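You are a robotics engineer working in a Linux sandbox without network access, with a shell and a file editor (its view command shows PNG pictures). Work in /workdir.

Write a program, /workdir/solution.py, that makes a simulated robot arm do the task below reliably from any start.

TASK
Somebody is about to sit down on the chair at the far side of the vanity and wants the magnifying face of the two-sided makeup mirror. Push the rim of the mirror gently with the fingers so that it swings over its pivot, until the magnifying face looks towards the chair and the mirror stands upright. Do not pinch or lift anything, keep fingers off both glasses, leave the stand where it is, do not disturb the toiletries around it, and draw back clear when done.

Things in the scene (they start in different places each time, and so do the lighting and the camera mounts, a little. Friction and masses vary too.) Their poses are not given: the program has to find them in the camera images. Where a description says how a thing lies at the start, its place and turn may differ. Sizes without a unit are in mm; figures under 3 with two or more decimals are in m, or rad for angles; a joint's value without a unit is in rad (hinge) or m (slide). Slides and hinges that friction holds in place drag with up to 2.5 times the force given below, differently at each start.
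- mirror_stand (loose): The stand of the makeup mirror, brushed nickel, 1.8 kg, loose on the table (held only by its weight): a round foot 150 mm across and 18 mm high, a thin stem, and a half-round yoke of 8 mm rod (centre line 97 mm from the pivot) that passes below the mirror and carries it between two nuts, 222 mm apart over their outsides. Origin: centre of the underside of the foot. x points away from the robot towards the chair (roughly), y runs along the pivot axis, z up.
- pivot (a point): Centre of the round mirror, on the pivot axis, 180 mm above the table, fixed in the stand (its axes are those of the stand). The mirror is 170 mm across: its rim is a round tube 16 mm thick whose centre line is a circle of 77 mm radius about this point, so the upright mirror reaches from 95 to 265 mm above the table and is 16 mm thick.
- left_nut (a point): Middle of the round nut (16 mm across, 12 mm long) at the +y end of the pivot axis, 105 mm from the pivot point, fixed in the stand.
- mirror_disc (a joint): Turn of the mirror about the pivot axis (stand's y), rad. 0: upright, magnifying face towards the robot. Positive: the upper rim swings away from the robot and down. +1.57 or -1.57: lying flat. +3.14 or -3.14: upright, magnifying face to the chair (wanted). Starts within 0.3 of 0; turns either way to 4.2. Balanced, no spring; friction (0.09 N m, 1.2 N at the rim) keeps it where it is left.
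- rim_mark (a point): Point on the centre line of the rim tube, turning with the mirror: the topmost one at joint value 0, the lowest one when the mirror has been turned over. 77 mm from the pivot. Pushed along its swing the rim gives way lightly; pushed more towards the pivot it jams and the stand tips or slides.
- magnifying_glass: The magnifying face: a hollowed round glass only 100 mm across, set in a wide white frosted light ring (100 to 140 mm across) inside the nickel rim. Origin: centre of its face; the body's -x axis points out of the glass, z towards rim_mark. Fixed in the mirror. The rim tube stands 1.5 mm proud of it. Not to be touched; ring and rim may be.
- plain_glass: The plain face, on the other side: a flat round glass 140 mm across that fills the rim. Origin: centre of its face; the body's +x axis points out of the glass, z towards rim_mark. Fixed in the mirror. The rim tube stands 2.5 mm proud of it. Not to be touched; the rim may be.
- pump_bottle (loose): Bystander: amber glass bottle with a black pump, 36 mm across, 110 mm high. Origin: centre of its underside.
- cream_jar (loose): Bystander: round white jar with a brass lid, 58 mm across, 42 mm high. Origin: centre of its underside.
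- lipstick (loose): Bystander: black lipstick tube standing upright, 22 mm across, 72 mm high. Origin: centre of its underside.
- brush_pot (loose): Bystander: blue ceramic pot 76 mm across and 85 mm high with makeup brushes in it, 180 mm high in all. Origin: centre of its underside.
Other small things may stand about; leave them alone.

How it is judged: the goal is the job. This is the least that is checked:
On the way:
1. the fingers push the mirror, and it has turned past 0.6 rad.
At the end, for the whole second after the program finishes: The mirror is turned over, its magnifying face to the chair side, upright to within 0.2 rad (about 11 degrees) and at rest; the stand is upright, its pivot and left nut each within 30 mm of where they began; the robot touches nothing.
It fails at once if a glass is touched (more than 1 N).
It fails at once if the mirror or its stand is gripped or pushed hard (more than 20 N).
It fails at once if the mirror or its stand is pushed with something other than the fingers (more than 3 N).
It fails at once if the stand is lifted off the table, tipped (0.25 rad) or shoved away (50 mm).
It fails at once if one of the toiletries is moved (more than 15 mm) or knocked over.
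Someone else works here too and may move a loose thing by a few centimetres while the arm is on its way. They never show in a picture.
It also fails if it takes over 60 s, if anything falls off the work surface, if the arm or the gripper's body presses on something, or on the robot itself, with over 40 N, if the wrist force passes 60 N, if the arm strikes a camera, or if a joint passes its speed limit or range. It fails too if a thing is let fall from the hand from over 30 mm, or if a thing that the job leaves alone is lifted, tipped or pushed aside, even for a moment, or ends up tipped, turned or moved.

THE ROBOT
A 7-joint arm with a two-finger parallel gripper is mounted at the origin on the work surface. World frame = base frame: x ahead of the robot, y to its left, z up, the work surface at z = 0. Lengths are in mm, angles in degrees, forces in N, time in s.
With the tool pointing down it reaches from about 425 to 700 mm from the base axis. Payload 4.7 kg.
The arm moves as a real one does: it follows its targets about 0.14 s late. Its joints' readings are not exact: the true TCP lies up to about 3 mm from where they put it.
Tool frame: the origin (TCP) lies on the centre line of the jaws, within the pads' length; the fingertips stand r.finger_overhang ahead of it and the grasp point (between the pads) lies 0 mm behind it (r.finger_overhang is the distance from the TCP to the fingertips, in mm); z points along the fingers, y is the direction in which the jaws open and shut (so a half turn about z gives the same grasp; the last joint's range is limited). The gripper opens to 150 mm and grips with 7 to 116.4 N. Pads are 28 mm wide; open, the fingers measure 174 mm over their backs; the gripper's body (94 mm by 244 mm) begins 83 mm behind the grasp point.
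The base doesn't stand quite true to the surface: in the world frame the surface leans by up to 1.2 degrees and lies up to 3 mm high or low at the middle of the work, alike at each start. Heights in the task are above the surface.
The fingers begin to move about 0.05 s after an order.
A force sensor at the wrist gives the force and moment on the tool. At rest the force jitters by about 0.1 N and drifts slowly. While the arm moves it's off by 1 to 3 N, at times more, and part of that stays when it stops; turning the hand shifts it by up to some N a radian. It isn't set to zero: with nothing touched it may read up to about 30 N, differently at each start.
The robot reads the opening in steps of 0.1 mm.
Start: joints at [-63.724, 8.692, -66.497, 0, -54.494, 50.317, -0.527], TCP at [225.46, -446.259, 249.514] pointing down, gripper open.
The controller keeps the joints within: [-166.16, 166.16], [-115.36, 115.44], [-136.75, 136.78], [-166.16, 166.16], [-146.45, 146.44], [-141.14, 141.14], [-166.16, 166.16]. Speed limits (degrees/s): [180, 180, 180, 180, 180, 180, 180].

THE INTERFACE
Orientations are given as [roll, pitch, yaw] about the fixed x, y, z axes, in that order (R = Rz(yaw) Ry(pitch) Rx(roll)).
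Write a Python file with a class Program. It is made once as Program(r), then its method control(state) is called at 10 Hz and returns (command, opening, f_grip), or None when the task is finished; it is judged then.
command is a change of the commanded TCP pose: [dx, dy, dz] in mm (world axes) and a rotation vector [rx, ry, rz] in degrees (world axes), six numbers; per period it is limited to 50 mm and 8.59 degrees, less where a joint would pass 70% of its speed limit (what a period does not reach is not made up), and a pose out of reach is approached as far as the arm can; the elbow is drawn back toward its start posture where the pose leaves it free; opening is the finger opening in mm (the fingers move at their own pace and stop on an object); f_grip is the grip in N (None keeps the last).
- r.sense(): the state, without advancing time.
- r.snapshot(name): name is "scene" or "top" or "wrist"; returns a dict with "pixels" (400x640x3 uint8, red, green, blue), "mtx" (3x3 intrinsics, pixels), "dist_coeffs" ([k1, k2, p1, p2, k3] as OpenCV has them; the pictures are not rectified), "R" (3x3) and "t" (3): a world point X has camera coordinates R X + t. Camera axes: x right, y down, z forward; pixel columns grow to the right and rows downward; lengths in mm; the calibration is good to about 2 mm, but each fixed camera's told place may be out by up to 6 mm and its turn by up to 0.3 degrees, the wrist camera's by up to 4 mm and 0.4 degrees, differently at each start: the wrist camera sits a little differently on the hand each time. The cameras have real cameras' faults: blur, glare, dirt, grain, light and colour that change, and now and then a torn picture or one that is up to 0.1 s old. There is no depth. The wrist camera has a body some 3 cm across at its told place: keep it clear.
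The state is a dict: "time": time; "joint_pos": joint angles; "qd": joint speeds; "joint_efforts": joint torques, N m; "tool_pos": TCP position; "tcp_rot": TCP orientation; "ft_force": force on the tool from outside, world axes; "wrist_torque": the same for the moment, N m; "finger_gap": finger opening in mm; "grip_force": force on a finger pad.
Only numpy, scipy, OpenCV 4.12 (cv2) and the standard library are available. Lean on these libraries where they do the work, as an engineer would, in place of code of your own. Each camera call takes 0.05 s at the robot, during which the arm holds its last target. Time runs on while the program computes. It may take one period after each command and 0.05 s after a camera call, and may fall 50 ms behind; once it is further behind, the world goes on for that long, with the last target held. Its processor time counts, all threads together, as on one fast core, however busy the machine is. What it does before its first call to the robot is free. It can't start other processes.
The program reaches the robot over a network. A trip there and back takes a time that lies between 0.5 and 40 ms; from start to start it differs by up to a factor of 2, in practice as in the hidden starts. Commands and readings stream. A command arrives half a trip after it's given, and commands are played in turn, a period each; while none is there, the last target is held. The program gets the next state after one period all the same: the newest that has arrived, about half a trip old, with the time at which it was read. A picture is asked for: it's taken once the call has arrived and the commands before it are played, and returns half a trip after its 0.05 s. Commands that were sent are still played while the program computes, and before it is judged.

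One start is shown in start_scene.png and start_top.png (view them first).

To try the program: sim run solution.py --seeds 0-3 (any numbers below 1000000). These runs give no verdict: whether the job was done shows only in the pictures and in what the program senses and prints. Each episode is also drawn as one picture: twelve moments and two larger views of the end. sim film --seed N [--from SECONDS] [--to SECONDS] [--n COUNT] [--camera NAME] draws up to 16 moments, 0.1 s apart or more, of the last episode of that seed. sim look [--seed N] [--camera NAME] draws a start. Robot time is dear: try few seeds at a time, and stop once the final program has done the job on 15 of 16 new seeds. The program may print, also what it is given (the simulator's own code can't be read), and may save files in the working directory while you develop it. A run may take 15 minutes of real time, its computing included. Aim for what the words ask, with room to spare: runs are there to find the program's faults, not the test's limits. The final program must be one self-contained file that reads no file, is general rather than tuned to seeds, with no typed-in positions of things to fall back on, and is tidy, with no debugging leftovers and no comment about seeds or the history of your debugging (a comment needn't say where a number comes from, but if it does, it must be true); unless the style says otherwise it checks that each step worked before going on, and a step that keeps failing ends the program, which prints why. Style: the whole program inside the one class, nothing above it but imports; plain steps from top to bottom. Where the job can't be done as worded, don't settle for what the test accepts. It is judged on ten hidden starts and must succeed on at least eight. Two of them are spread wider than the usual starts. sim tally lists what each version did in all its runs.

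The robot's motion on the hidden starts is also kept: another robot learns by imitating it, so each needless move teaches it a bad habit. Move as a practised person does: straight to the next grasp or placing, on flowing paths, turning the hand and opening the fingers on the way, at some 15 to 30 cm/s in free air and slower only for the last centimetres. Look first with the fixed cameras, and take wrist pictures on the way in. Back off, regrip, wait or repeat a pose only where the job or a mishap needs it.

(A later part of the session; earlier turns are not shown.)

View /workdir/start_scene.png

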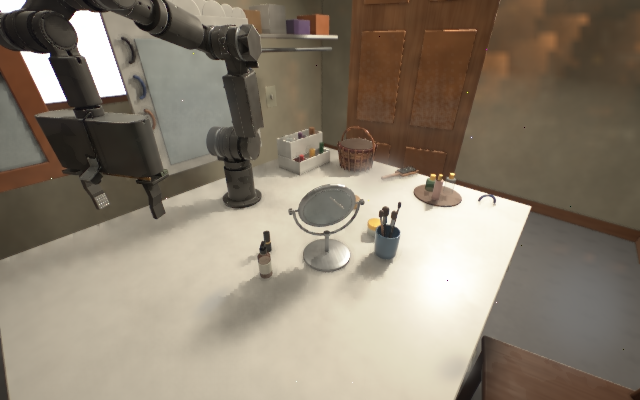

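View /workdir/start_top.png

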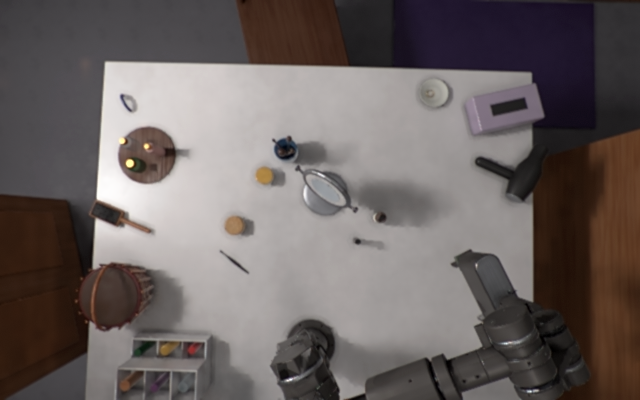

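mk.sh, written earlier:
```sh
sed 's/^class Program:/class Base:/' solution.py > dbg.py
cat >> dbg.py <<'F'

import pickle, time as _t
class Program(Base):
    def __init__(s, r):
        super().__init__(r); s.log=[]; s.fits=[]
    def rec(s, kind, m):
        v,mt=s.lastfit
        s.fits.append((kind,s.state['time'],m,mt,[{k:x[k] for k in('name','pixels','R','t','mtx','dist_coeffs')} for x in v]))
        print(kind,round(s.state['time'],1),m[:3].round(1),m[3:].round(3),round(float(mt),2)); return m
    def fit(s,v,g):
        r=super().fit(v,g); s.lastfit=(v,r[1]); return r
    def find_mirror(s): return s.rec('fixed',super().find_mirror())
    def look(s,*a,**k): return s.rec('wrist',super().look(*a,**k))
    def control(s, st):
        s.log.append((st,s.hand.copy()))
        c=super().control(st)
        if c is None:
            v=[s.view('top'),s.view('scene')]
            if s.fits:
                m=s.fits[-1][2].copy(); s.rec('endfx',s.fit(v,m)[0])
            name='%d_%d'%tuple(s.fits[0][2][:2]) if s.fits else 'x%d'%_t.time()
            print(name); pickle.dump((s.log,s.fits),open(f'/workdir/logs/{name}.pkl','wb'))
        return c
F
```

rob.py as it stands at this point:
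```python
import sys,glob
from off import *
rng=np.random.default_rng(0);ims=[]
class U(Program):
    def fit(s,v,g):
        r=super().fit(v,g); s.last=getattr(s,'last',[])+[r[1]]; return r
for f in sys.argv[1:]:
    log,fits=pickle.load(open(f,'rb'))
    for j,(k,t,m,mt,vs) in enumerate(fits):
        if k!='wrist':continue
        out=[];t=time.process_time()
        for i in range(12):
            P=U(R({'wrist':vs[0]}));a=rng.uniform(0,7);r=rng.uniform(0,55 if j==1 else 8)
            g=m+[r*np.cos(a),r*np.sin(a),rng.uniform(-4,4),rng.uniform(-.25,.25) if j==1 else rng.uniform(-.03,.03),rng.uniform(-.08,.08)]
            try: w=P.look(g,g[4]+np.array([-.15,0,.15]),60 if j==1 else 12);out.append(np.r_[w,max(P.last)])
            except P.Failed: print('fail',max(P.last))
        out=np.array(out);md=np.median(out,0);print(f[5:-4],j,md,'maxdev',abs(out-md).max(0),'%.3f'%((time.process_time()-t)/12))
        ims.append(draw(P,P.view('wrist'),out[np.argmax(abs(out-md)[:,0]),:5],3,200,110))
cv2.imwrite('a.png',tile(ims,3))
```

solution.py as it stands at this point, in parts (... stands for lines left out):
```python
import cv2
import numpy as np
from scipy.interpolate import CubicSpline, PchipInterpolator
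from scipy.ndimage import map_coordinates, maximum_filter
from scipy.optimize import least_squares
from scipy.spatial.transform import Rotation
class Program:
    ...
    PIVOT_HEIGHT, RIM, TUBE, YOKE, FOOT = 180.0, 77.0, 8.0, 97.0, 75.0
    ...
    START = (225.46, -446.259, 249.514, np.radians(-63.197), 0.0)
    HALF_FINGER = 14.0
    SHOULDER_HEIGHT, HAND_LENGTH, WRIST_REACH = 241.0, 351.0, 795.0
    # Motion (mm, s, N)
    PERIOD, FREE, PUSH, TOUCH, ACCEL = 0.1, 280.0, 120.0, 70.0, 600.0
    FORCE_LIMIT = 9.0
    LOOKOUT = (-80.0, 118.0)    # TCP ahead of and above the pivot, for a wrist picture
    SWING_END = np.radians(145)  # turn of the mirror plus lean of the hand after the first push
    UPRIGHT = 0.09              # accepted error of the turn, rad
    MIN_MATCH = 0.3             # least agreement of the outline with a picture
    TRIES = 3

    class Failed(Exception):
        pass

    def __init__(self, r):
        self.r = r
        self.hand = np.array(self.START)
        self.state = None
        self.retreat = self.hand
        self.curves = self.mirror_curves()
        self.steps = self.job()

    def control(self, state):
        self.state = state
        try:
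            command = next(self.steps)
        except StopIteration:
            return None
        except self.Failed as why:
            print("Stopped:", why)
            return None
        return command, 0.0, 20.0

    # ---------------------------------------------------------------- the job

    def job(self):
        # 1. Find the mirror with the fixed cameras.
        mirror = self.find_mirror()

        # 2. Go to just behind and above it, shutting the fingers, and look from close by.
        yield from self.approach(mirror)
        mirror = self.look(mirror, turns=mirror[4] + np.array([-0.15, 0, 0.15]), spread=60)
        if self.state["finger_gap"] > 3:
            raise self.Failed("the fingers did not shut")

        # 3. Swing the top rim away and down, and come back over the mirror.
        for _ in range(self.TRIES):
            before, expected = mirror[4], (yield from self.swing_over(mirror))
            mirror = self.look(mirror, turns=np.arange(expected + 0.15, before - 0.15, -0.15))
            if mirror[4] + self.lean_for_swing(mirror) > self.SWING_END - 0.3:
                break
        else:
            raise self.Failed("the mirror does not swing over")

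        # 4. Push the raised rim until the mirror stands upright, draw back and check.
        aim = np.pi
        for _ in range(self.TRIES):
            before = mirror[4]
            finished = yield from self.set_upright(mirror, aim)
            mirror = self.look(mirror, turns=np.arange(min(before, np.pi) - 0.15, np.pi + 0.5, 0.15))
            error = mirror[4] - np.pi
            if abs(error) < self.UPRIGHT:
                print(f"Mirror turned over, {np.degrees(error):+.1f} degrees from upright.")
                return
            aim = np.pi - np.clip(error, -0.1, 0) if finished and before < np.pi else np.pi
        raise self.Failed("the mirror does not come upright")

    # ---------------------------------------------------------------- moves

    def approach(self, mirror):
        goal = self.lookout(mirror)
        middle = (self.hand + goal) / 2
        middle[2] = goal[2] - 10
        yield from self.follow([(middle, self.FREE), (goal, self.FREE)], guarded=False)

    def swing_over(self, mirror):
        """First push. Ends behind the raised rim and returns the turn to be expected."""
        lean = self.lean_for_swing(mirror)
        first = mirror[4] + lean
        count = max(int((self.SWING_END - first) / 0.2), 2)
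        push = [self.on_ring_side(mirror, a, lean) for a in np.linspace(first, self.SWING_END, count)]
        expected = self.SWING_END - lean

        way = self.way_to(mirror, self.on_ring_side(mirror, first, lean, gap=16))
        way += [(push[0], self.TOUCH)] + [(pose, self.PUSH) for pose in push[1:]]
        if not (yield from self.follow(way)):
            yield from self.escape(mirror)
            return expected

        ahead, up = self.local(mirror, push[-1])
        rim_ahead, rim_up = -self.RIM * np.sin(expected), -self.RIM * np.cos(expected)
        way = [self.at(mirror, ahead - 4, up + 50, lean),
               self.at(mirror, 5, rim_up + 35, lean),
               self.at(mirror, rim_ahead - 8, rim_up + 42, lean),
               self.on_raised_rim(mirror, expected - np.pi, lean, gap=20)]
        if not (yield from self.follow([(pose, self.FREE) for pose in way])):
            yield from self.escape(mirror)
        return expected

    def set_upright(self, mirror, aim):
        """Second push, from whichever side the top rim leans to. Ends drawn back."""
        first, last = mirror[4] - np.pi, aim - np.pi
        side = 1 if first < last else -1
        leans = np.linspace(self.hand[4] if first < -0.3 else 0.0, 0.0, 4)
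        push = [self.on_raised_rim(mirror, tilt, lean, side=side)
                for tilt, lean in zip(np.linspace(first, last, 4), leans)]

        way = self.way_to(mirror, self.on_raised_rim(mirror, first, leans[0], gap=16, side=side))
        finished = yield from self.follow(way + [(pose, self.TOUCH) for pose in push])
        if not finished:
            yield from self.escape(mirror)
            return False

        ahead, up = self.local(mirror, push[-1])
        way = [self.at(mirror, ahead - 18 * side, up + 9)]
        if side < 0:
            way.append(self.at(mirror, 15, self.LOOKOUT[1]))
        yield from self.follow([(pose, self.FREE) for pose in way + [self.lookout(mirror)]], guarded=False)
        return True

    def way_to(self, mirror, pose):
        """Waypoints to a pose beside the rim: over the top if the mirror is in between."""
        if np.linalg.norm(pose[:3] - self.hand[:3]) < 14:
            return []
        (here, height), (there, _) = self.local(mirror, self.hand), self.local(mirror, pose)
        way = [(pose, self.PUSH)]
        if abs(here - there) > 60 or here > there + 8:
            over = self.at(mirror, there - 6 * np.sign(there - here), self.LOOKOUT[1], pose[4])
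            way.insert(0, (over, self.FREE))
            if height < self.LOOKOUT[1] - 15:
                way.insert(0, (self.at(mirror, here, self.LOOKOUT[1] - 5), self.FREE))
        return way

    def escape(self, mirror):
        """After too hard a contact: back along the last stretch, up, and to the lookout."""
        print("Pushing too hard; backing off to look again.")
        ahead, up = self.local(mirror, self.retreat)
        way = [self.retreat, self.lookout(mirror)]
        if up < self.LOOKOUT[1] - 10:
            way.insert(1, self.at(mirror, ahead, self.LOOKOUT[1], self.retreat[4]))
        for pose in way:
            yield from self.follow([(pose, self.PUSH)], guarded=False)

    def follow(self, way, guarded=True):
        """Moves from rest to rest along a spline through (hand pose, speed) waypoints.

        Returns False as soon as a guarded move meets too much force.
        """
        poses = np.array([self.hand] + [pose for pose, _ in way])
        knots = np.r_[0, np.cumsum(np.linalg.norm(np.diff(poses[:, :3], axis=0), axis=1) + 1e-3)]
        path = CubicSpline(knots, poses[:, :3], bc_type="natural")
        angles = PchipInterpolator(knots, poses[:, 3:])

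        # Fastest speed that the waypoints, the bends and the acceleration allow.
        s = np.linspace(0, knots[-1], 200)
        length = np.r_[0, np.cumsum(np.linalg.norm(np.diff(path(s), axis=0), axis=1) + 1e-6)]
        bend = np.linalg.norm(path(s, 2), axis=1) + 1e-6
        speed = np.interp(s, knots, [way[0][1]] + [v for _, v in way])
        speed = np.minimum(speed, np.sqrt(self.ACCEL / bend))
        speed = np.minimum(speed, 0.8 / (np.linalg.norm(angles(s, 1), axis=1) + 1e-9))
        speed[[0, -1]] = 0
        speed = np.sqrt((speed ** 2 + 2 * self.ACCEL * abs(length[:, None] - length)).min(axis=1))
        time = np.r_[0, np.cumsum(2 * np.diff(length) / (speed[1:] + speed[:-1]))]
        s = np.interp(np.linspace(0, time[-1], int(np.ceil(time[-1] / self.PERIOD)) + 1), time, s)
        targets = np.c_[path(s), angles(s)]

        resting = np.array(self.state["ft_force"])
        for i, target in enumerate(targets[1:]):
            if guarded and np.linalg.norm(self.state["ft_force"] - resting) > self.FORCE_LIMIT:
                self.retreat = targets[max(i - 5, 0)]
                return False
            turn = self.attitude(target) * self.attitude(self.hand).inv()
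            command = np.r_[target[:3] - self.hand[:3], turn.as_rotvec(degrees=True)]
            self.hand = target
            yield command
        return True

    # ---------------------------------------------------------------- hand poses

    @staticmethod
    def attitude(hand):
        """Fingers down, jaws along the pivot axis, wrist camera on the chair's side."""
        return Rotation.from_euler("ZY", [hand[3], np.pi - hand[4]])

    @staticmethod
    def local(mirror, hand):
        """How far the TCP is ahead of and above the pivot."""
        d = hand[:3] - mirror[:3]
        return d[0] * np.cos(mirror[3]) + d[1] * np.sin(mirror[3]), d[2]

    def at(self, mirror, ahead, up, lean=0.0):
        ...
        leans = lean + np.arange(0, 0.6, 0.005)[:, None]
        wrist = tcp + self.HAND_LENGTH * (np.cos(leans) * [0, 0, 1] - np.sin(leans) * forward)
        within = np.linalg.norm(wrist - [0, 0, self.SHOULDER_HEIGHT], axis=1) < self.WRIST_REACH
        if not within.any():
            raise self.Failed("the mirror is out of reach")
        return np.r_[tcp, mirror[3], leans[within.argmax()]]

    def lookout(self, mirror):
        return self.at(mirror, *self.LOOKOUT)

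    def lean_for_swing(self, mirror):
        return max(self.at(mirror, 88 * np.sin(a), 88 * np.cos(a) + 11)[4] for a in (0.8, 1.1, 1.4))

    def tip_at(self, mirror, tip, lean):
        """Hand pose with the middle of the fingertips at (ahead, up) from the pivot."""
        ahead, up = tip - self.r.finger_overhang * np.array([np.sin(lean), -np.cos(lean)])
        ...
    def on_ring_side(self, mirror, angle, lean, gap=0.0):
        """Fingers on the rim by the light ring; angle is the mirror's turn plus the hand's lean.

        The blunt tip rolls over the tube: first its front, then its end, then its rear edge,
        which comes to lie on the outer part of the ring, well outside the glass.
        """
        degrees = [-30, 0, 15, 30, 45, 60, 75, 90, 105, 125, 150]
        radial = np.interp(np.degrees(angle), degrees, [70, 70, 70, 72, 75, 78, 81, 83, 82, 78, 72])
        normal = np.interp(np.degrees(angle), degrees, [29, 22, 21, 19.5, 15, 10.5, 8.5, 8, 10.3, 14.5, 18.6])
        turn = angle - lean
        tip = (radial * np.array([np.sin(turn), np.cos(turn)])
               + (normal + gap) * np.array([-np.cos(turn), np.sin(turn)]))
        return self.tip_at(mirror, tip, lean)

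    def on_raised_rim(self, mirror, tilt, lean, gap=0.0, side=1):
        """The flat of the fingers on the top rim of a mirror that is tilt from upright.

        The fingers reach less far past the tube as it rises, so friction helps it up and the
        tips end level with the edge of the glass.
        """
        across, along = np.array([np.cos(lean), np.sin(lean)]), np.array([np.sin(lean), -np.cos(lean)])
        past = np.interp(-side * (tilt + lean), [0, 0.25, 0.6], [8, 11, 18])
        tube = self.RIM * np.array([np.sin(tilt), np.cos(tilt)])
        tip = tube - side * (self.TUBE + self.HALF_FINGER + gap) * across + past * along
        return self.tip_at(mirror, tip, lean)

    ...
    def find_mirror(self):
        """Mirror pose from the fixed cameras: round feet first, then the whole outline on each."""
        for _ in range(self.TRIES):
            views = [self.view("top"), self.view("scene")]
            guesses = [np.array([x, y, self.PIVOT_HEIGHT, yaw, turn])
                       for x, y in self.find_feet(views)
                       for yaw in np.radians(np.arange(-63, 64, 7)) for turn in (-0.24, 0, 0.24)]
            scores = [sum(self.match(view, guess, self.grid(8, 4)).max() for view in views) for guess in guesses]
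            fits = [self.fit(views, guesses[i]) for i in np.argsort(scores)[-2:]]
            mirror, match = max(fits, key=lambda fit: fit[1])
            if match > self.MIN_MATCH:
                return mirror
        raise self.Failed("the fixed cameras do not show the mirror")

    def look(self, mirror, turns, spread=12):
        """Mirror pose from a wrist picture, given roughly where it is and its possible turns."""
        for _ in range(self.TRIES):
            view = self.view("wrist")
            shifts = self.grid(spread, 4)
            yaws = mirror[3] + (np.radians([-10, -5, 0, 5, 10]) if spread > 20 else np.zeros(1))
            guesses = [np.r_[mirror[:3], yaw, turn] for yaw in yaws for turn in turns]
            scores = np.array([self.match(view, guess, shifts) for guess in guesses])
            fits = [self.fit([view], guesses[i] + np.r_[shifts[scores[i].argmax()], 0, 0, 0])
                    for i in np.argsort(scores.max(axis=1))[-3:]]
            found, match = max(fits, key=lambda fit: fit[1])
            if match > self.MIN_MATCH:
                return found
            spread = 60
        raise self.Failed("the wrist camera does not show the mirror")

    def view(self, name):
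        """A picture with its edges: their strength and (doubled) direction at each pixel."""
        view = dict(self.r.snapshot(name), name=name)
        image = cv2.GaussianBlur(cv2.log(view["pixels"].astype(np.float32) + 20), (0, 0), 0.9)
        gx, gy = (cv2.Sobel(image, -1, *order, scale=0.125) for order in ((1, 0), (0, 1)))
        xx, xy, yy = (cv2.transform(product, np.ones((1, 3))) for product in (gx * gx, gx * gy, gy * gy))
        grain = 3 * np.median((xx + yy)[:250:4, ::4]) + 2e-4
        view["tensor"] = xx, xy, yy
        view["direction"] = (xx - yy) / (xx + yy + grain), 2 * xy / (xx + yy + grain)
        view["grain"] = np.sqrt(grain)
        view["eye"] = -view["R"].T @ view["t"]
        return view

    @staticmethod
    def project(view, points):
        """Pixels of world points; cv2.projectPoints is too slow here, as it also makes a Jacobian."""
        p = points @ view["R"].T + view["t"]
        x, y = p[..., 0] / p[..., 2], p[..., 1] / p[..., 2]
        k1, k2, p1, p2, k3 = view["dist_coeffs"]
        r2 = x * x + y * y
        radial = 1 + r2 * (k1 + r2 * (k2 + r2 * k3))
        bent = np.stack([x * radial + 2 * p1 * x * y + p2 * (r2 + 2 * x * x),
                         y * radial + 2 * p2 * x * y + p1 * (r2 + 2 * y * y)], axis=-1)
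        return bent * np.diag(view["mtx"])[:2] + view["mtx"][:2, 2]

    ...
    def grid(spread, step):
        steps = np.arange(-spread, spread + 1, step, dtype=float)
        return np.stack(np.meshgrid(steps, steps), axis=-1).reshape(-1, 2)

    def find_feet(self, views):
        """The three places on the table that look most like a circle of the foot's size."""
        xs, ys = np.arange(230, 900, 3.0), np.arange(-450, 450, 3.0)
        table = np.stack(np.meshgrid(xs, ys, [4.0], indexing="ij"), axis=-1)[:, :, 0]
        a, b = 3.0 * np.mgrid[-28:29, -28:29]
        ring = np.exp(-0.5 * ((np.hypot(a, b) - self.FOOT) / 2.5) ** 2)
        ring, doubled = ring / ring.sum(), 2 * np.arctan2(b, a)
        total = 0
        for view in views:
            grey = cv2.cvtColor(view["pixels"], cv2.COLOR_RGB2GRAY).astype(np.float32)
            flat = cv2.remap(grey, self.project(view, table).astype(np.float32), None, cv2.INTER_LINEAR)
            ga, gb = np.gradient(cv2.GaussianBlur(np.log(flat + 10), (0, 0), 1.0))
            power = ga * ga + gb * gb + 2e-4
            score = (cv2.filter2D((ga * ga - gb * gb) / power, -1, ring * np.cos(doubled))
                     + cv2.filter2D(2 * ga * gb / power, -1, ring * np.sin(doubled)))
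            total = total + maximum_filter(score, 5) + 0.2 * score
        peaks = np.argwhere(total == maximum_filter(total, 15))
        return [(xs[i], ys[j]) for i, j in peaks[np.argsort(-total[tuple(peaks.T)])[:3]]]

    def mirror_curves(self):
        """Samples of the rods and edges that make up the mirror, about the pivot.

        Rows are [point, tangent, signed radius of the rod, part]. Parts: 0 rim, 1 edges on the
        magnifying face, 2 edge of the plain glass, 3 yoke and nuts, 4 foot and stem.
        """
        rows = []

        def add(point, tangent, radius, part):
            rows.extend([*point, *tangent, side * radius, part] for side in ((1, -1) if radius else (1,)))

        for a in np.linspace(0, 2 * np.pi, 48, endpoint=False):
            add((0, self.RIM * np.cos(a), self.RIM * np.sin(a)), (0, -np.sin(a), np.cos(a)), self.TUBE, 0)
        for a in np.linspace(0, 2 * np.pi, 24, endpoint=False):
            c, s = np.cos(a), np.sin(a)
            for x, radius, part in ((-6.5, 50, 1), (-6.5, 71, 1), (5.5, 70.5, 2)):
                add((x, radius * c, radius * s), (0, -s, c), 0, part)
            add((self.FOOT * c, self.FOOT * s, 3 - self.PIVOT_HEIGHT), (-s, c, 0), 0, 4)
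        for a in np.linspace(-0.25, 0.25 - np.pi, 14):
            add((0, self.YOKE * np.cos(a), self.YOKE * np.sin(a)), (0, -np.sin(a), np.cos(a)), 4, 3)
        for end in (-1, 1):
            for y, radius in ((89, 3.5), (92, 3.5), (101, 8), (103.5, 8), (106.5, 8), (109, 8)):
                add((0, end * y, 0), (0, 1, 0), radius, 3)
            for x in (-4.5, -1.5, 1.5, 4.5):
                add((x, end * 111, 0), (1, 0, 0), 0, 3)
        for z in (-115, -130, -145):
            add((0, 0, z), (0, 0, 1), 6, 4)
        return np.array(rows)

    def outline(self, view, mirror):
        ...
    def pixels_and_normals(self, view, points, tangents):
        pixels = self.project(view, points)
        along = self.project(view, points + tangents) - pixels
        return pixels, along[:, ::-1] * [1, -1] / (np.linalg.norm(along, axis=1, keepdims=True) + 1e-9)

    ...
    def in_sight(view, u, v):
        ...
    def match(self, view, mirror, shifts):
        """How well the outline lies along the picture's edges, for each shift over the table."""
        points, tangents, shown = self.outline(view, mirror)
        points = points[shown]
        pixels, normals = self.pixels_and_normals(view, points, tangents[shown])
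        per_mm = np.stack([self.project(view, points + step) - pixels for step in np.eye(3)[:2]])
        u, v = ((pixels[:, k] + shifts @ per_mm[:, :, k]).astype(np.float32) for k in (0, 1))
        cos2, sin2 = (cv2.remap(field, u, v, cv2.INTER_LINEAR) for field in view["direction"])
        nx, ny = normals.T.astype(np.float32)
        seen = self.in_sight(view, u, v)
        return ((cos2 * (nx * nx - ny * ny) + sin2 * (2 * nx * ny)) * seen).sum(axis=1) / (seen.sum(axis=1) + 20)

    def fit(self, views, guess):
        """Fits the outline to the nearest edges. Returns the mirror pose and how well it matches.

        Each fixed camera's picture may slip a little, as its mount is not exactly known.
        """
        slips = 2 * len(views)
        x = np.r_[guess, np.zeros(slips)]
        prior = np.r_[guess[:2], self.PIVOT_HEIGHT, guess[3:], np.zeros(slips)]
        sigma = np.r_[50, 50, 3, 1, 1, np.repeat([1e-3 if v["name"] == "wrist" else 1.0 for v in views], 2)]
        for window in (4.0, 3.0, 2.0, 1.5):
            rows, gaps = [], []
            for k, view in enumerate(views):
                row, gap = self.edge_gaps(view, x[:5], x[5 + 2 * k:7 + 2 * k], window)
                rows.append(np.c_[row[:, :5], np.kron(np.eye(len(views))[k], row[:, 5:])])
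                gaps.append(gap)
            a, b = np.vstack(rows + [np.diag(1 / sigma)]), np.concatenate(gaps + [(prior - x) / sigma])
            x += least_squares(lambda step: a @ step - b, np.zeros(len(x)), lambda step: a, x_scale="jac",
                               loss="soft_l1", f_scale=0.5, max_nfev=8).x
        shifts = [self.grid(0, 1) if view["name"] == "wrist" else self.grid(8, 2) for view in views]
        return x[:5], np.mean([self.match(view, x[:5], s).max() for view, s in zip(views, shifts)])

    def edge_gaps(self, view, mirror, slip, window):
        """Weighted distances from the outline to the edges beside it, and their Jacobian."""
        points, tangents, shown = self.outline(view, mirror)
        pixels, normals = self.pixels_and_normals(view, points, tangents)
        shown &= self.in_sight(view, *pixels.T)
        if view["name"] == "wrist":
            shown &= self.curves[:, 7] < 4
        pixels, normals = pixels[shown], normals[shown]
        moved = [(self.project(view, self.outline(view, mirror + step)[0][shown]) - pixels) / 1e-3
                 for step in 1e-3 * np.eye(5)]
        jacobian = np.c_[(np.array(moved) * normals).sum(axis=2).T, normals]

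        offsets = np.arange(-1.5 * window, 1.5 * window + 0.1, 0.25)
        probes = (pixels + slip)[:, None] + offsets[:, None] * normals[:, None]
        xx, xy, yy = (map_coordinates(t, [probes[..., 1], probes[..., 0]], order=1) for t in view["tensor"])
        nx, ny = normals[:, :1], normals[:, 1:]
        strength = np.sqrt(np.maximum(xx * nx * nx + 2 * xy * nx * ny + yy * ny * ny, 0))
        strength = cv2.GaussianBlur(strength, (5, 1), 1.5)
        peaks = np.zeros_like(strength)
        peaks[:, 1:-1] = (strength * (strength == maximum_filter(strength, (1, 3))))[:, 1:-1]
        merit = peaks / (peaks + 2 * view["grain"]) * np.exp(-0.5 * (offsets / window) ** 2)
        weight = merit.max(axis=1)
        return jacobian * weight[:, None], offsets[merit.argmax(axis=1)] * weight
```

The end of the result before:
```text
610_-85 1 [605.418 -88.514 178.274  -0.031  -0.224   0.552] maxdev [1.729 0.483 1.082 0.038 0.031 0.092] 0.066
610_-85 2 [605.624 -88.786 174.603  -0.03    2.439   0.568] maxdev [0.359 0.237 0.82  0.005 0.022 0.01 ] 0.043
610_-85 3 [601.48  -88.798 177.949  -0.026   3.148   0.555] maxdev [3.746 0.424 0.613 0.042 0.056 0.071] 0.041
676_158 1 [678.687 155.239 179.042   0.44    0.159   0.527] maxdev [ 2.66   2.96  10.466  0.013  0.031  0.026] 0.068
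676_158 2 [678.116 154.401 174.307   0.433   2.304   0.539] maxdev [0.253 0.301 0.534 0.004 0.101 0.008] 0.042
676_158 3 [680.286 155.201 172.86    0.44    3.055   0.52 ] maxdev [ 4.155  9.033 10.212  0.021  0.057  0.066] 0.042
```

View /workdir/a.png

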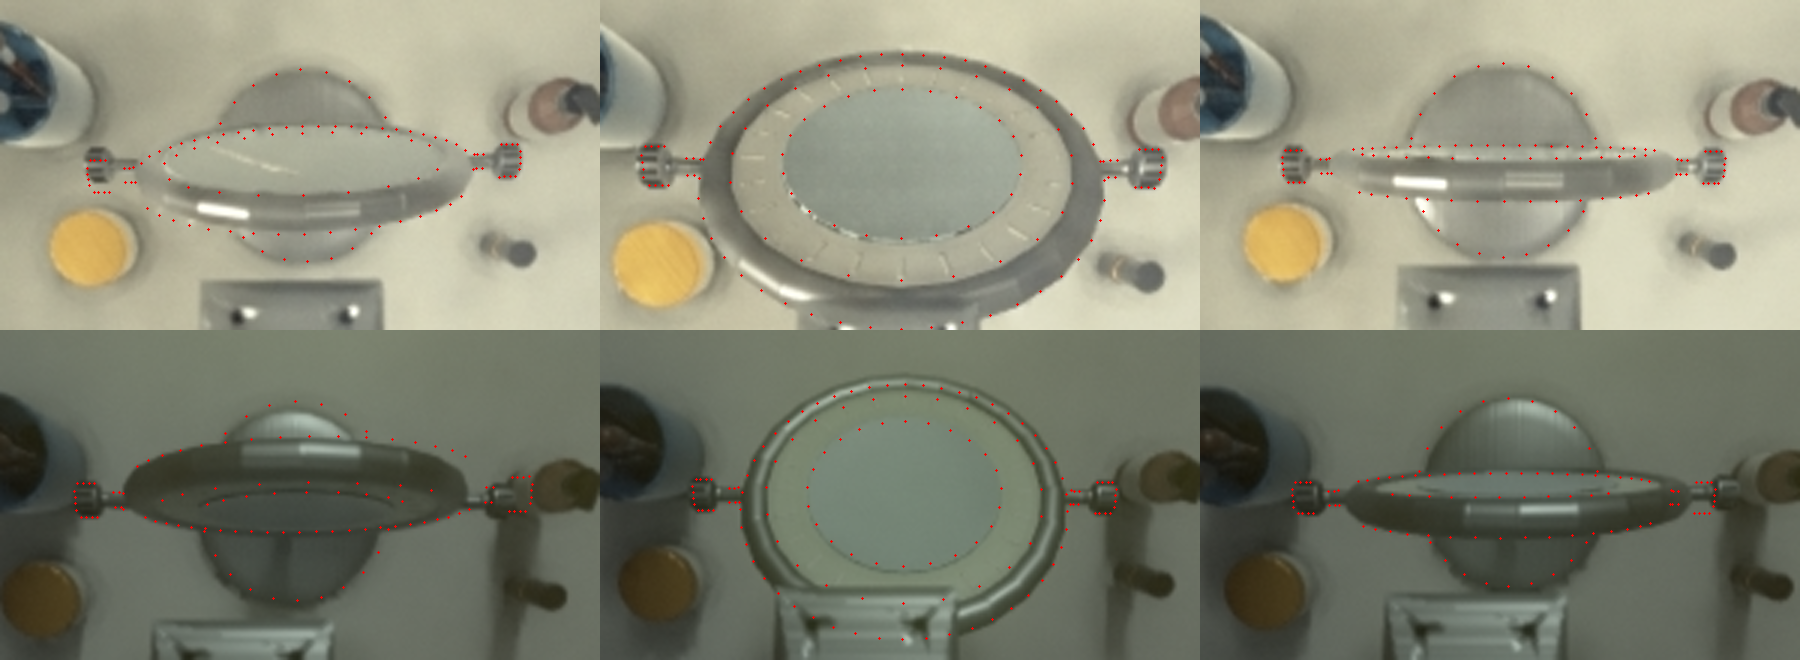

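```bash
cd /workdir; python3 - <<'E'
s=open('solution.py').read()
def rep(a,b):
    global s
    assert s.count(a)==1,a
    s=s.replace(a,b)
def between(a,b,new):
    global s
    i=s.index(a);j=s.index(b,i) if b else len(s); s=s[:i]+new+s[j:]
between('    def look(','    @staticmethod\n    def project','''    def look(self, mirror, turns, spread=12):
        """Mirror pose from a wrist picture, given roughly where it is and its possible turns."""
        for _ in range(self.TRIES):
            view = self.view("wrist")
            yaws = np.radians(np.arange(-16, 17, 4) if spread > 20 else [0])
            best = self.search(view, mirror, mirror[3] + yaws, turns, self.grid(spread, 4))
            best = self.search(view, best, best[3] + np.radians([-3, -1.5, 0, 1.5, 3]),
                               best[4] + 0.04 * np.arange(-3, 4), self.grid(6, 1.5))
            found, match = self.fit([view], best)
            if match > self.MIN_MATCH:
                return found
            spread = 60
        raise self.Failed("the wrist camera does not show the mirror")

    def search(self, view, mirror, yaws, turns, shifts):
        """The best matching pose among all the given yaws, turns and shifts over the table."""
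        guesses = [np.r_[mirror[:3], yaw, turn] for yaw in yaws for turn in turns]
        scores = np.array([self.match(view, guess, shifts) for guess in guesses])
        guess, shift = np.unravel_index(scores.argmax(), scores.shape)
        return guesses[guess] + np.r_[shifts[shift], 0, 0, 0]

    def view(self, name):
        """A picture with its brightness gradient, and its edges as vectors of length up to 1."""
        view = dict(self.r.snapshot(name), name=name)
        grey = cv2.cvtColor(view["pixels"].astype(np.float32), cv2.COLOR_RGB2GRAY)
        view["grey"] = cv2.log(grey + 20)
        smooth = cv2.GaussianBlur(view["grey"], (0, 0), 0.9)
        gx, gy = (cv2.Sobel(smooth, -1, *order, scale=0.125) for order in ((1, 0), (0, 1)))
        power = gx * gx + gy * gy
        grain = 3 * np.median(power[:250:4, ::4]) + 1e-4
        scale = 1 / np.sqrt(cv2.dilate(power, np.ones((3, 3))) + grain)
        view.update(gradient=(gx, gy), edges=(gx * scale, gy * scale), grain=np.sqrt(grain),
                    eye=-view["R"].T @ view["t"])
        return view

''')
rep('''            grey = cv2.cvtColor(view["pixels"], cv2.COLOR_RGB2GRAY).astype(np.float32)
            flat = cv2.remap(grey, self''','''            flat = cv2.remap(view["grey"], self''')
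rep('cv2.GaussianBlur(np.log(flat + 10), (0, 0), 1.0)','cv2.GaussianBlur(flat, (0, 0), 1.0)')
rep('''            rows.extend([*point, *tangent, side * radius, part] for side in ((1, -1) if radius else (1,)))''',
'''            for side in (1, -1) if radius else (1,):
                rows.append([*point, *(side * np.array(tangent)), radius, part])''')
rep('''Rows are [point, tangent, signed radius of the rod, part]. Parts: 0 rim, 1 edges on the
        magnifying face, 2 edge of the plain glass, 3 yoke and nuts, 4 foot and stem.''',
'''Rows are [point, tangent, radius of the rod, part]; the tangent runs anticlockwise round
        the outline. Parts: 0 rim, 1 edges on the magnifying face, 2 edge of the plain glass,
        3 yoke and nuts, 4 foot and stem.''')
rep('add((x, end * 111, 0), (1, 0, 0), 0, 3)','add((x, end * 111, 0), (-end, 0, 0), 0, 3)')
rep('along[:, ::-1] * [1, -1]','along[:, ::-1] * [-1, 1]')
between('        cos2, sin2 = (cv2','    def fit(','''        ex, ey = (cv2.remap(field, u, v, cv2.INTER_LINEAR) for field in view["edges"])
        nx, ny = normals.T.astype(np.float32)
        across = self.likely(ex * nx + ey * ny, shown)
        seen = self.in_sight(view, u, v)
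        return (across * across * seen).sum(axis=1) / (seen.sum(axis=1) + 20)

    def likely(self, outward, shown):
        """Strength of edges, discounted where the metal would be lighter than what is behind it."""
        on_face = np.isin(self.curves[shown, 7], (1, 2))
        return np.maximum(outward, outward * np.where(on_face, -1, -0.5).astype(np.float32))

''')
between('        xx, xy, yy = (map_coordinates','        peaks = np.zeros','''        gx, gy = (map_coordinates(g, [probes[..., 1], probes[..., 0]], order=1) for g in view["gradient"])
        strength = self.likely((gx * normals[:, :1] + gy * normals[:, 1:]).T, shown).T
        strength = cv2.GaussianBlur(strength, (5, 1), 1.5)
''')
rep('for window in (4.0, 3.0, 2.0, 1.5)','for window in (3.0, 2.0, 1.5, 1.5)')
open('solution.py','w').write(s)
E
OMP_NUM_THREADS=1 python3 rob.py logs/*.pkl; cp a.png b.png; sed -i 's/p\[1:6\]/p[1:4]/; s/cv2.imwrite(.b.png/cv2.imwrite('"'"'c.png/' off.py; OMP_NUM_THREADS=1 python3 off.py
```

View /workdir/b.png

```text
610_-85 1 [606.154 -88.406 178.402  -0.032  -0.25    0.475] maxdev [0.012 0.04  0.177 0.    0.001 0.001] 0.087
610_-85 2 [605.681 -88.797 174.736  -0.032   2.439   0.472] maxdev [0.071 0.018 0.139 0.    0.002 0.001] 0.039
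610_-85 3 [605.567 -88.949 178.572  -0.028   3.085   0.427] maxdev [ 4.91  10.858  1.057  0.003  0.256  0.044] 0.037
676_158 1 [678.147 155.243 178.413   0.438   0.169   0.401] maxdev [0.097 0.323 0.403 0.002 0.002 0.006] 0.088
676_158 2 [678.003 154.865 174.377   0.436   2.205   0.392] maxdev [0.168 0.14  0.332 0.003 0.004 0.004] 0.037
676_158 3 [680.135 155.325 179.305   0.447   3.049   0.371] maxdev [11.852  9.257  0.478  0.01   0.098  0.024] 0.036
data/c00.pkl [635.771 -41.842 179.57    0.111  -0.284] [0.31, 0.37] 0.23061574900000004
data/c01.pkl [515.809  55.433 179.903  -0.153  -0.084] [0.31, 0.34] 0.22637140700000002
data/c02.pkl [611.019 -86.555 180.966  -0.032  -0.241] [0.29, 0.34] 0.22717840699999992
data/c03.pkl [678.101 162.636 174.087   0.436   0.168] [0.32, 0.39] 0.23330288099999996
data/c04.pkl [630.303 155.87  177.404  -0.251   0.042] [0.27, 0.33] 0.2313071390000001
data/c05.pkl [461.935  91.177 180.23   -0.232  -0.052] [0.3, 0.28] 0.22158188499999998
data/c06.pkl [593.6     0.768 178.655  -0.352   0.191] [0.27, 0.37] 0.2286120279999999
data/c07.pkl [626.777 -23.878 176.684  -0.379   0.149] [0.35, 0.36] 0.22216930499999998
[611.019 -86.555 180.966  -0.032  -0.241]
[604.063 -86.044 176.973  -0.019  -0.238] [0.32] 0.07762893999999987
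[605.903 -88.582 178.278  -0.03   -0.253] [0.46] 0.07383024800000015
[606.175 -88.521 178.212  -0.03   -0.246] [0.43] 0.07477853899999998
```

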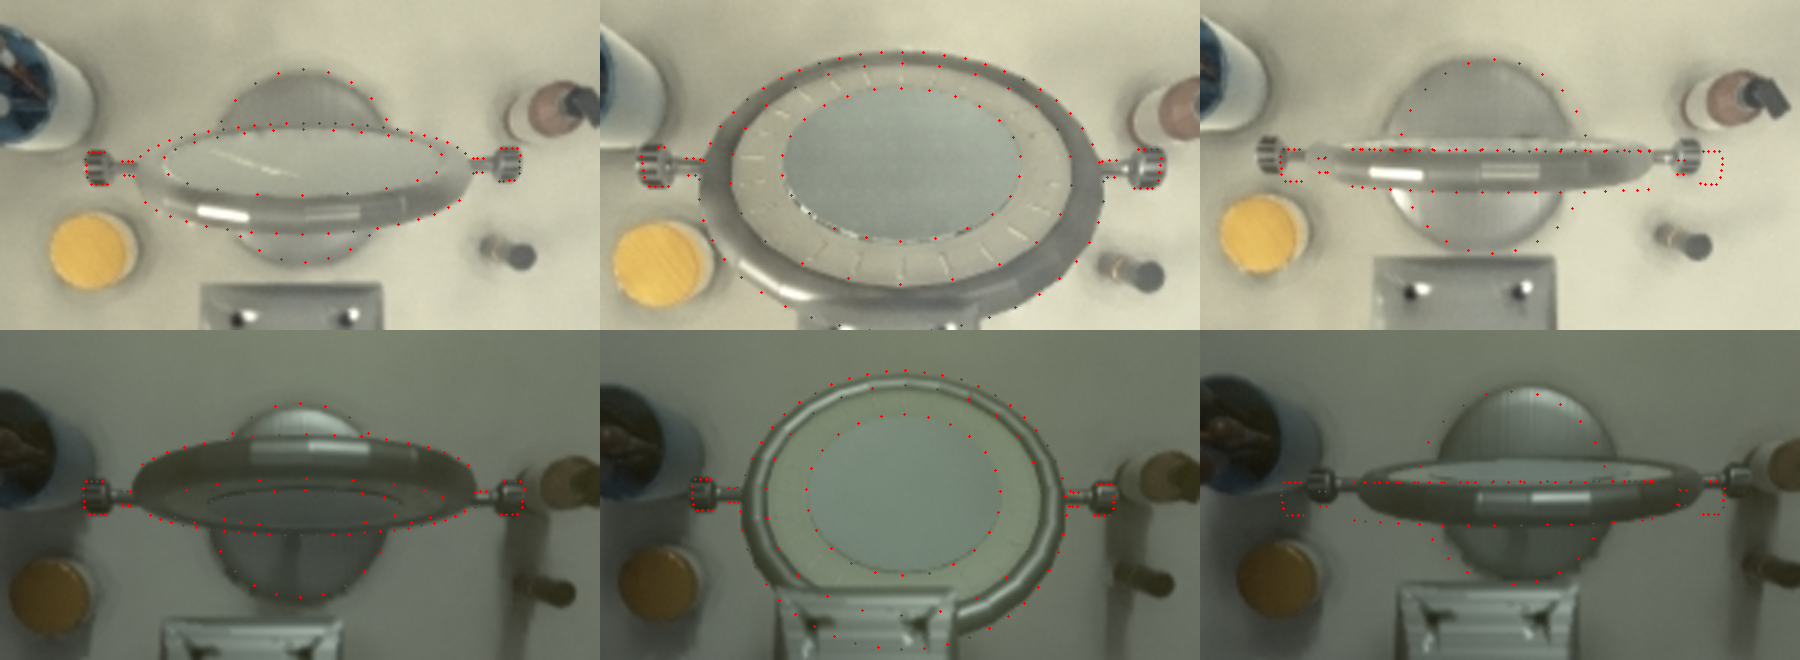

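```bash
cd /workdir; python3 - <<'E'
s=open('solution.py').read()
def rep(a,b):
    global s
    assert s.count(a)==1,a
    s=s.replace(a,b)
def between(a,b,new):
    global s
    i=s.index(a);j=s.index(b,i) if b else len(s); s=s[:i]+new+s[j:]
rep('''        seen = self.in_sight(view, u, v)
        return (across * across * seen).sum(axis=1) / (seen.sum(axis=1) + 20)
''','''        seen = self.in_sight(view, u, v)
        # Disc, yoke and foot are scored apart, so that none of them can outvote the others.
        groups = np.eye(3, dtype=np.float32)[np.maximum(self.curves[shown, 7].astype(int) - 2, 0)]
        return ((across * across * seen) @ groups / (seen @ groups + 5)) @ [0.45, 0.35, 0.2]
''')
rep('MIN_MATCH = 0.3 ','MIN_MATCH = 0.22')
rep('np.arange(-16, 17, 4)','np.arange(-15, 16, 5)')
between('    def job(','    def way_to','''    def job(self):
        # 1. Find the mirror with the fixed cameras.
        mirror = self.find_mirror()

        # 2. Go to just behind and above it, shutting the fingers, and look from close by.
        yield from self.approach(mirror)
        mirror = self.look(mirror, turns=mirror[4] + np.array([-0.13, 0, 0.13]), spread=60)
        if self.state["finger_gap"] > 3:
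            raise self.Failed("the fingers did not shut")

        # 3. Swing the top rim away and down, and come back over the mirror.
        for _ in range(self.TRIES):
            before = mirror[4]
            expected = yield from self.swing_over(mirror)
            mirror = self.look(mirror, turns=np.arange(expected + 0.15, before - 0.15, -0.15))
            if mirror[4] > expected - 0.3:
                break
        else:
            raise self.Failed("the mirror does not swing over")

        # 4. Push the raised rim until the mirror stands upright, draw back and check.
        aim = np.pi
        for _ in range(self.TRIES):
            before = mirror[4]
            finished = yield from self.set_upright(mirror, aim)
            mirror = self.look(mirror, turns=np.arange(min(before, np.pi) - 0.15, np.pi + 0.5, 0.13))
            error = mirror[4] - np.pi
            if abs(error) < self.UPRIGHT:
                print(f"Mirror turned over, {np.degrees(error):+.1f} degrees from upright.")
                return
            fell_short = finished and error * (aim - before) < 0
            aim = np.pi - np.clip(error, -0.1, 0.1) * fell_short
        raise self.Failed("the mirror does not come upright")

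    # ---------------------------------------------------------------- moves

    def approach(self, mirror):
        goal = self.at(mirror, *self.LOOKOUT)
        middle = (self.hand + goal) / 2
        middle[2] = goal[2] - 10
        yield from self.follow([(middle, self.FREE), (goal, self.FREE)])

    def swing_over(self, mirror):
        """First push. Ends behind the raised rim and returns the turn to be expected."""
        lean = self.lean_for_swing(mirror)
        first = mirror[4] + lean
        count = max(int((self.SWING_END - first) / 0.2), 2)
        push = [self.on_ring_side(mirror, a, lean) for a in np.linspace(first, self.SWING_END, count)]
        expected = self.SWING_END - lean - self.SWING_SHORTFALL

        way = self.way_to(mirror, self.on_ring_side(mirror, first, lean, gap=14))
        way += [(push[0], self.TOUCH)] + [(pose, self.PUSH) for pose in push[1:]]
        if not (yield from self.push(mirror, way)):
            return expected

        ahead, up = self.local(mirror, push[-1])
        rim_ahead, rim_up = -self.RIM * np.sin(expected), -self.RIM * np.cos(expected)
        way = [self.at(mirror, ahead + 2, up + 45, lean),
               self.at(mirror, 15, rim_up + 30, lean),
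               self.at(mirror, rim_ahead - 10, rim_up + 42, lean),
               self.on_raised_rim(mirror, expected - np.pi, lean, gap=18)]
        yield from self.follow([(pose, self.FREE) for pose in way])
        return expected

    def set_upright(self, mirror, aim):
        """Second push, from whichever side the top rim leans to. Ends drawn back."""
        side = 1 if mirror[4] < aim else -1
        first, last = mirror[4] - np.pi, aim - np.pi + side * self.UPRIGHT_SHORTFALL
        leans = np.linspace(self.hand[4] if first < -0.3 else 0.0, 0.0, 4)
        push = [self.on_raised_rim(mirror, tilt, lean, side=side)
                for tilt, lean in zip(np.linspace(first, last, 4), leans)]

        way = self.way_to(mirror, self.on_raised_rim(mirror, first, leans[0], gap=14, side=side))
        if not (yield from self.push(mirror, way + [(pose, self.TOUCH) for pose in push])):
            return False

        ahead, up = self.local(mirror, push[-1])
        way = [self.at(mirror, ahead - 20 * side, up + 9)]
        if side < 0:
            way.append(self.at(mirror, 15, self.LOOKOUT[1]))
        yield from self.follow([(pose, self.FREE) for pose in way + [self.at(mirror, *self.CLEAR)]])
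        return True

''')
between('    def escape(','        poses = np.array','''    def push(self, mirror, way):
        """Follows the waypoints. If the force stays too high, backs out and returns False."""
        unloaded = np.median(self.forces[-7:], axis=0)
        passed = [self.hand]
        for command in self.follow(way):
            yield command
            passed.append(self.hand)
            if np.linalg.norm(self.forces[-2:] - unloaded, axis=1).min() > self.FORCE_LIMIT:
                break
        else:
            return True

        print("Pushing too hard; backing off to look again.")
        back = passed[max(len(passed) - 6, 0)]
        above = self.at(mirror, self.local(mirror, back)[0], self.LOOKOUT[1], back[4])
        for pose in back, above, self.at(mirror, *self.CLEAR):
            yield from self.follow([(pose, self.PUSH)])
        return False

    def follow(self, way):
        """Moves from rest to rest along a spline through (hand pose, speed) waypoints."""
''')
between('        s = np.interp(np.linspace(0, time[-1]','    # ----','''        s = np.interp(np.linspace(0, time[-1], int(np.ceil(time[-1] / self.PERIOD)) + 1), time, s)
        s = np.convolve(np.r_[s, s[-1]], [0.5, 0.5], "valid")   # softens the start and the stop

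        for target in np.c_[path(s), angles(s)]:
            turn = self.attitude(target) * self.attitude(self.hand).inv()
            command = np.r_[target[:3] - self.hand[:3], turn.as_rotvec(degrees=True)]
            self.hand = target
            yield command

''')
between('    def lookout(','    def lean_for','')
rep('''        self.retreat = self.hand
''','''        self.forces = []
''')
rep('''        self.state = state
        try''','''        self.state = state
        self.forces.append(state["ft_force"])
        try''')
between('    LOOKOUT =','    UPRIGHT =','''    LOOKOUT = (-80.0, 118.0)    # TCP ahead of and above the pivot, for the wrist picture on the way in
    CLEAR = (-140.0, 130.0)     # the same, drawn back
    SWING_END = np.radians(149)  # turn of the mirror plus lean of the hand at the end of the first push
    SWING_SHORTFALL, UPRIGHT_SHORTFALL = 0.08, 0.03   # turn lost to the arm's lag in each push, rad
''')
rep('''            if match > self.MIN_MATCH:
                return found
''','''            if match > self.MIN_MATCH:
                return np.r_[found[:2], mirror[2], found[3:]]   # one picture tells the height poorly
''')
rep('''            if match > self.MIN_MATCH:
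                return mirror
''','''            if match > self.MIN_MATCH:
                mirror[2] = (mirror[2] + 2 * self.PIVOT_HEIGHT) / 3   # the known height is the surer
                return mirror
''')
rep('''        tip = (radial * np.array([np.sin(turn), np.cos(turn)])
               + (normal + gap) * np.array([-np.cos(turn), np.sin(turn)]))
''','''        tip = (radial * np.array([np.sin(turn), np.cos(turn)]) + normal * np.array([-np.cos(turn), np.sin(turn)])
               + gap * np.array([-np.cos(turn), max(np.sin(turn), 0.2)]))
''')
rep("[0, 0.25, 0.6], [8, 11, 18])","[0, 0.3, 0.7], [7, 13, 22])")
rep("tip = tube - side * (self.TUBE + self.HALF_FINGER + gap) * across + past * along",
    "tip = tube - side * (self.TUBE + self.HALF_FINGER) * across + past * along + gap * np.array([-side, 0.15])")
open('solution.py','w').write(s)
E
OMP_NUM_THREADS=1 python3 rob.py logs/*.pkl; cp a.png b.png; OMP_NUM_THREADS=1 python3 off.py
```

```text
610_-85 1 [606.156 -88.407 180.367  -0.032  -0.25    0.493] maxdev [0.018 0.05  5.273 0.    0.    0.001] 0.071
610_-85 2 [605.683 -88.794 176.689  -0.032   2.439   0.387] maxdev [0.07  0.018 5.967 0.    0.002 0.001] 0.038
610_-85 3 [605.567 -88.949 180.532  -0.028   3.085   0.446] maxdev [0.131 0.06  5.116 0.001 0.256 0.02 ] 0.036
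676_158 1 [678.149 155.299 181.15    0.439   0.168   0.389] maxdev [ 4.287 40.189  3.416  0.008  0.26   0.086] 0.074
676_158 2 [678.003 154.865 176.593   0.436   2.205   0.333] maxdev [0.131 0.14  5.563 0.003 0.004 0.004] 0.036
676_158 3 [680.312 155.325 172.849   0.447   3.047   0.392] maxdev [12.029  9.257  4.737  0.01   0.099  0.044] 0.036
data/c00.pkl [635.771 -41.842 179.857   0.111  -0.284] [0.32, 0.38] 0.22859617800000004
data/c01.pkl [515.809  55.433 179.968  -0.153  -0.084] [0.33, 0.36] 0.2258322359999999
data/c02.pkl [611.019 -86.555 180.322  -0.032  -0.241] [0.29, 0.35] 0.2243075659999999
data/c03.pkl [678.101 162.636 178.029   0.436   0.168] [0.28, 0.4] 0.22827624699999993
data/c04.pkl [630.303 155.87  179.135  -0.251   0.042] [0.33, 0.35] 0.23701509099999996
data/c05.pkl [461.935  91.177 180.077  -0.232  -0.052] [0.31, 0.29] 0.22944575899999986
data/c06.pkl [593.6     0.768 179.552  -0.352   0.191] [0.33, 0.38] 0.22942212799999995
data/c07.pkl [626.777 -23.878 178.895  -0.379   0.149] [0.36, 0.37] 0.23145487899999972
[611.019 -86.555 180.322  -0.032  -0.241]
[604.036 -85.955 180.322  -0.019  -0.238] [0.33] 0.06503047500000037
[605.905 -88.589 180.322  -0.03   -0.253] [0.49] 0.06324559400000007
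[606.181 -88.535 180.322  -0.03   -0.246] [0.45] 0.06283522400000008
```

```bash
cd /workdir; python3 - <<'E'
s=open('solution.py').read()
def rep(a,b):
    global s
    assert s.count(a)==1,a
    s=s.replace(a,b)
def between(a,b,new):
    global s
    i=s.index(a);j=s.index(b,i) if b else len(s); s=s[:i]+new+s[j:]
between('            best = self.search(view, mirror,','            if match >','''            fits = []
            for rough in self.search(view, mirror, mirror[3] + yaws, turns, self.grid(spread, 3.5))[:3]:
                finer = self.search(view, rough, rough[3] + np.radians([-2, 0, 2]),
                                    rough[4] + 0.05 * np.arange(-2, 3), self.grid(6, 1.5))
                fits.append(self.fit([view], finer[0]))
            found, match = max(fits, key=lambda fit: fit[1])
''')
between('        """The best matching pose','    def view(','''        """A pose for each yaw and turn, at its best shift over the table; the best match first."""
        guesses = np.array([np.r_[mirror[:3], yaw, turn] for yaw in yaws for turn in turns])
        scores = np.array([self.match(view, guess, shifts) for guess in guesses])
        guesses[:, :2] += shifts[scores.argmax(axis=1)]
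        return guesses[np.argsort(-scores.max(axis=1))]

''')
rep("steps = np.arange(-spread, spread + 1, step, dtype=float)","steps = step * np.arange(-(spread // step), spread // step + 1)")
rep('''        return np.stack(np.meshgrid(steps, steps), axis=-1).reshape(-1, 2)''','''        square = np.stack(np.meshgrid(steps, steps), axis=-1).reshape(-1, 2)
        return square[np.hypot(*square.T) <= 1.1 * spread]''')
rep("for i in np.argsort(scores)[-2:]]","for i in np.argsort(scores)[-4:]]")
rep("for turn in (-0.24, 0, 0.24)]","for turn in (-0.24, -0.08, 0.08, 0.24)]")
rep("for window in (3.0, 2.0, 1.5, 1.5)","for window in (3.0, 2.0, 1.5)")
open('solution.py','w').write(s)
s=open('rob.py').read().replace("g=m+[r*np.cos(a)","g=np.r_[m[:2],179,m[3:]]+[r*np.cos(a)").replace("range(12)","range(20)");open('rob.py','w').write(s)
s=open('mk.sh').read().replace("s.lastfit=(v,r[1]); return r","s.lastfit=(v,max(r[1],s.lastfit[1] if getattr(s,'lastfit',[0])[0] and s.lastfit[0][0] is v[0] else 0)); s.zs=getattr(s,'zs',[])+[r[0][2]]; return r").replace("round(float(mt),2))","round(float(mt),2),'z %.1f'%s.zs[-1])").replace("v=[s.view('top'),s.view('scene')]","v=[s.view('scene')]");open('mk.sh','w').write(s)
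E
OMP_NUM_THREADS=1 python3 rob.py logs/*.pkl;OMP_NUM_THREADS=1 python3 off.py; sh mk.sh; sim run dbg.py --seeds 1-4
```

```text
610_-85 1 [606.145 -88.402 180.6    -0.031  -0.25    0.493] maxdev [0.059 0.056 5.483 0.001 0.001 0.001] 0.156
610_-85 2 [605.736 -88.752 180.967  -0.031   2.442   0.389] maxdev [0.141 0.174 5.439 0.001 0.006 0.002] 0.093
610_-85 3 [605.559 -88.926 178.935  -0.028   3.085   0.446] maxdev [0.317 0.062 4.018 0.003 0.005 0.008] 0.090
676_158 1 [678.177 155.316 179.525   0.438   0.168   0.388] maxdev [0.169 0.291 4.203 0.002 0.004 0.005] 0.167
676_158 2 [677.987 154.868 179.387   0.435   2.204   0.332] maxdev [0.208 0.135 3.629 0.002 0.006 0.005] 0.094
676_158 3 [680.616 155.228 177.965   0.448   3.042   0.408] maxdev [0.863 0.51  4.808 0.005 0.013 0.034] 0.097
data/c00.pkl [635.884 -42.409 180.028   0.115  -0.285] [0.28, 0.3, 0.32, 0.38] 0.30418375700000005
data/c01.pkl [512.469  55.255 179.909  -0.131  -0.144] [0.28, 0.32, 0.33, 0.33] 0.29800514499999997
data/c02.pkl [610.8   -86.683 180.27   -0.031  -0.238] [0.23, 0.28, 0.29, 0.34] 0.2961823429999999
data/c03.pkl [678.453 161.123 178.466   0.436   0.172] [0.3, 0.32, 0.39, 0.36] 0.30212940600000016
data/c04.pkl [630.058 155.925 178.859  -0.251   0.056] [0.31, 0.28, 0.32, 0.35] 0.29960210600000003
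data/c05.pkl [463.204  90.453 180.148  -0.234  -0.059] [0.29, 0.29, 0.29, 0.31] 0.3038760760000001
data/c06.pkl [593.28    1.125 179.488  -0.353   0.193] [0.29, 0.28, 0.28, 0.38] 0.3040114570000001
data/c07.pkl [626.904 -23.96  178.888  -0.379   0.155] [0.27, 0.27, 0.37, 0.37] 0.29932208399999993
[610.8   -86.683 180.27   -0.031  -0.238]
[604.163 -85.918 180.27   -0.02   -0.239] [0.33, 0.32, 0.26] 0.089230154
[605.859 -88.58  180.27   -0.03   -0.251] [0.49, 0.49, 0.48] 0.08692784300000023
[606.183 -88.576 180.27   -0.03   -0.245] [0.45, 0.35, 0.41] 0.0858549329999998
seed 1: ran (12.23 s, 0.33 s of it while the program computed)
  peaks (forces smoothed over 0.04 s; joint_speed as a share of its limit): {'wrist_N': 5.37, 'joint_speed': 0.23}
  printed:
    fixed 0.0 [678.5 161.  178.5] [0.437 0.17 ] 0.39 z 178.4
    wrist 3.5 [678.5 155.3 178.5] [0.436 0.168] 0.43 z 177.7
    wrist 8.1 [678.9 155.3 178.5] [0.431 2.349] 0.27 z 177.5
    wrist 10.7 [677.  154.1 178.5] [0.438 3.122] 0.48 z 178.8
    Mirror turned over, -1.1 degrees from upright.
    endfx 10.7 [683.7 144.9 180.4] [0.442 3.149] 0.34 z 180.4
    678_160
seed 2: ran (11.73 s, 0.33 s of it while the program computed)
  peaks (forces smoothed over 0.04 s; joint_speed as a share of its limit): {'wrist_N': 5.05, 'joint_speed': 0.23}
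  printed:
    fixed 0.0 [512.5  55.3 179.9] [-0.133 -0.141] 0.33 z 179.6
    wrist 3.0 [508.5  51.3 179.9] [-0.165 -0.067] 0.51 z 179.8
    wrist 7.8 [508.2  51.9 179.9] [-0.165  2.547] 0.38 z 179.8
    wrist 10.2 [506.9  51.  179.9] [-0.165  3.118] 0.45 z 178.5
    Mirror turned over, -1.3 degrees from upright.
    endfx 10.2 [510.4  55.8 178.6] [-0.147  3.093] 0.36 z 178.6
    512_55
seed 3: ran (11.78 s, 0.34 s of it while the program computed)
  peaks (forces smoothed over 0.04 s; joint_speed as a share of its limit): {'wrist_N': 5.37, 'joint_speed': 0.23}
  printed:
    fixed 0.0 [635.8 -42.1 179.9] [ 0.114 -0.285] 0.38 z 179.8
    wrist 2.9 [633.8 -39.8 179.9] [ 0.084 -0.267] 0.47 z 180.3
    wrist 7.8 [633.8 -39.4 179.9] [0.085 2.483] 0.38 z 178.4
    wrist 10.3 [633.2 -39.9 179.9] [0.081 3.142] 0.43 z 179.6
    Mirror turned over, +0.0 degrees from upright.
    endfx 10.3 [637.7 -42.9 179.6] [0.103 3.131] 0.35 z 179.6
    635_-42
seed 4: ran (11.94 s, 0.34 s of it while the program computed)
  peaks (forces smoothed over 0.04 s; joint_speed as a share of its limit): {'wrist_N': 4.1, 'joint_speed': 0.21}
  printed:
    fixed 0.0 [593.1   1.3 179.4] [-0.354  0.198] 0.38 z 178.2
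    wrist 3.0 [600.1  -1.5 179.4] [-0.337  0.141] 0.48 z 179.9
    wrist 8.0 [600.1  -1.3 179.4] [-0.335  2.491] 0.44 z 175.9
    wrist 10.5 [598.2  -2.8 179.4] [-0.336  3.136] 0.43 z 180.2
    Mirror turned over, -0.3 degrees from upright.
    endfx 10.5 [595.    3.8 177.1] [-0.319  3.066] 0.36 z 177.1
    593_1
seed 1 drawn, picture: /workdir/pics/film_15_1.png
seed 2 drawn, picture: /workdir/pics/film_15_2.png
seed 3 drawn, picture: /workdir/pics/film_15_3.png
seed 4 drawn, picture: /workdir/pics/film_15_4.png
4 run
```

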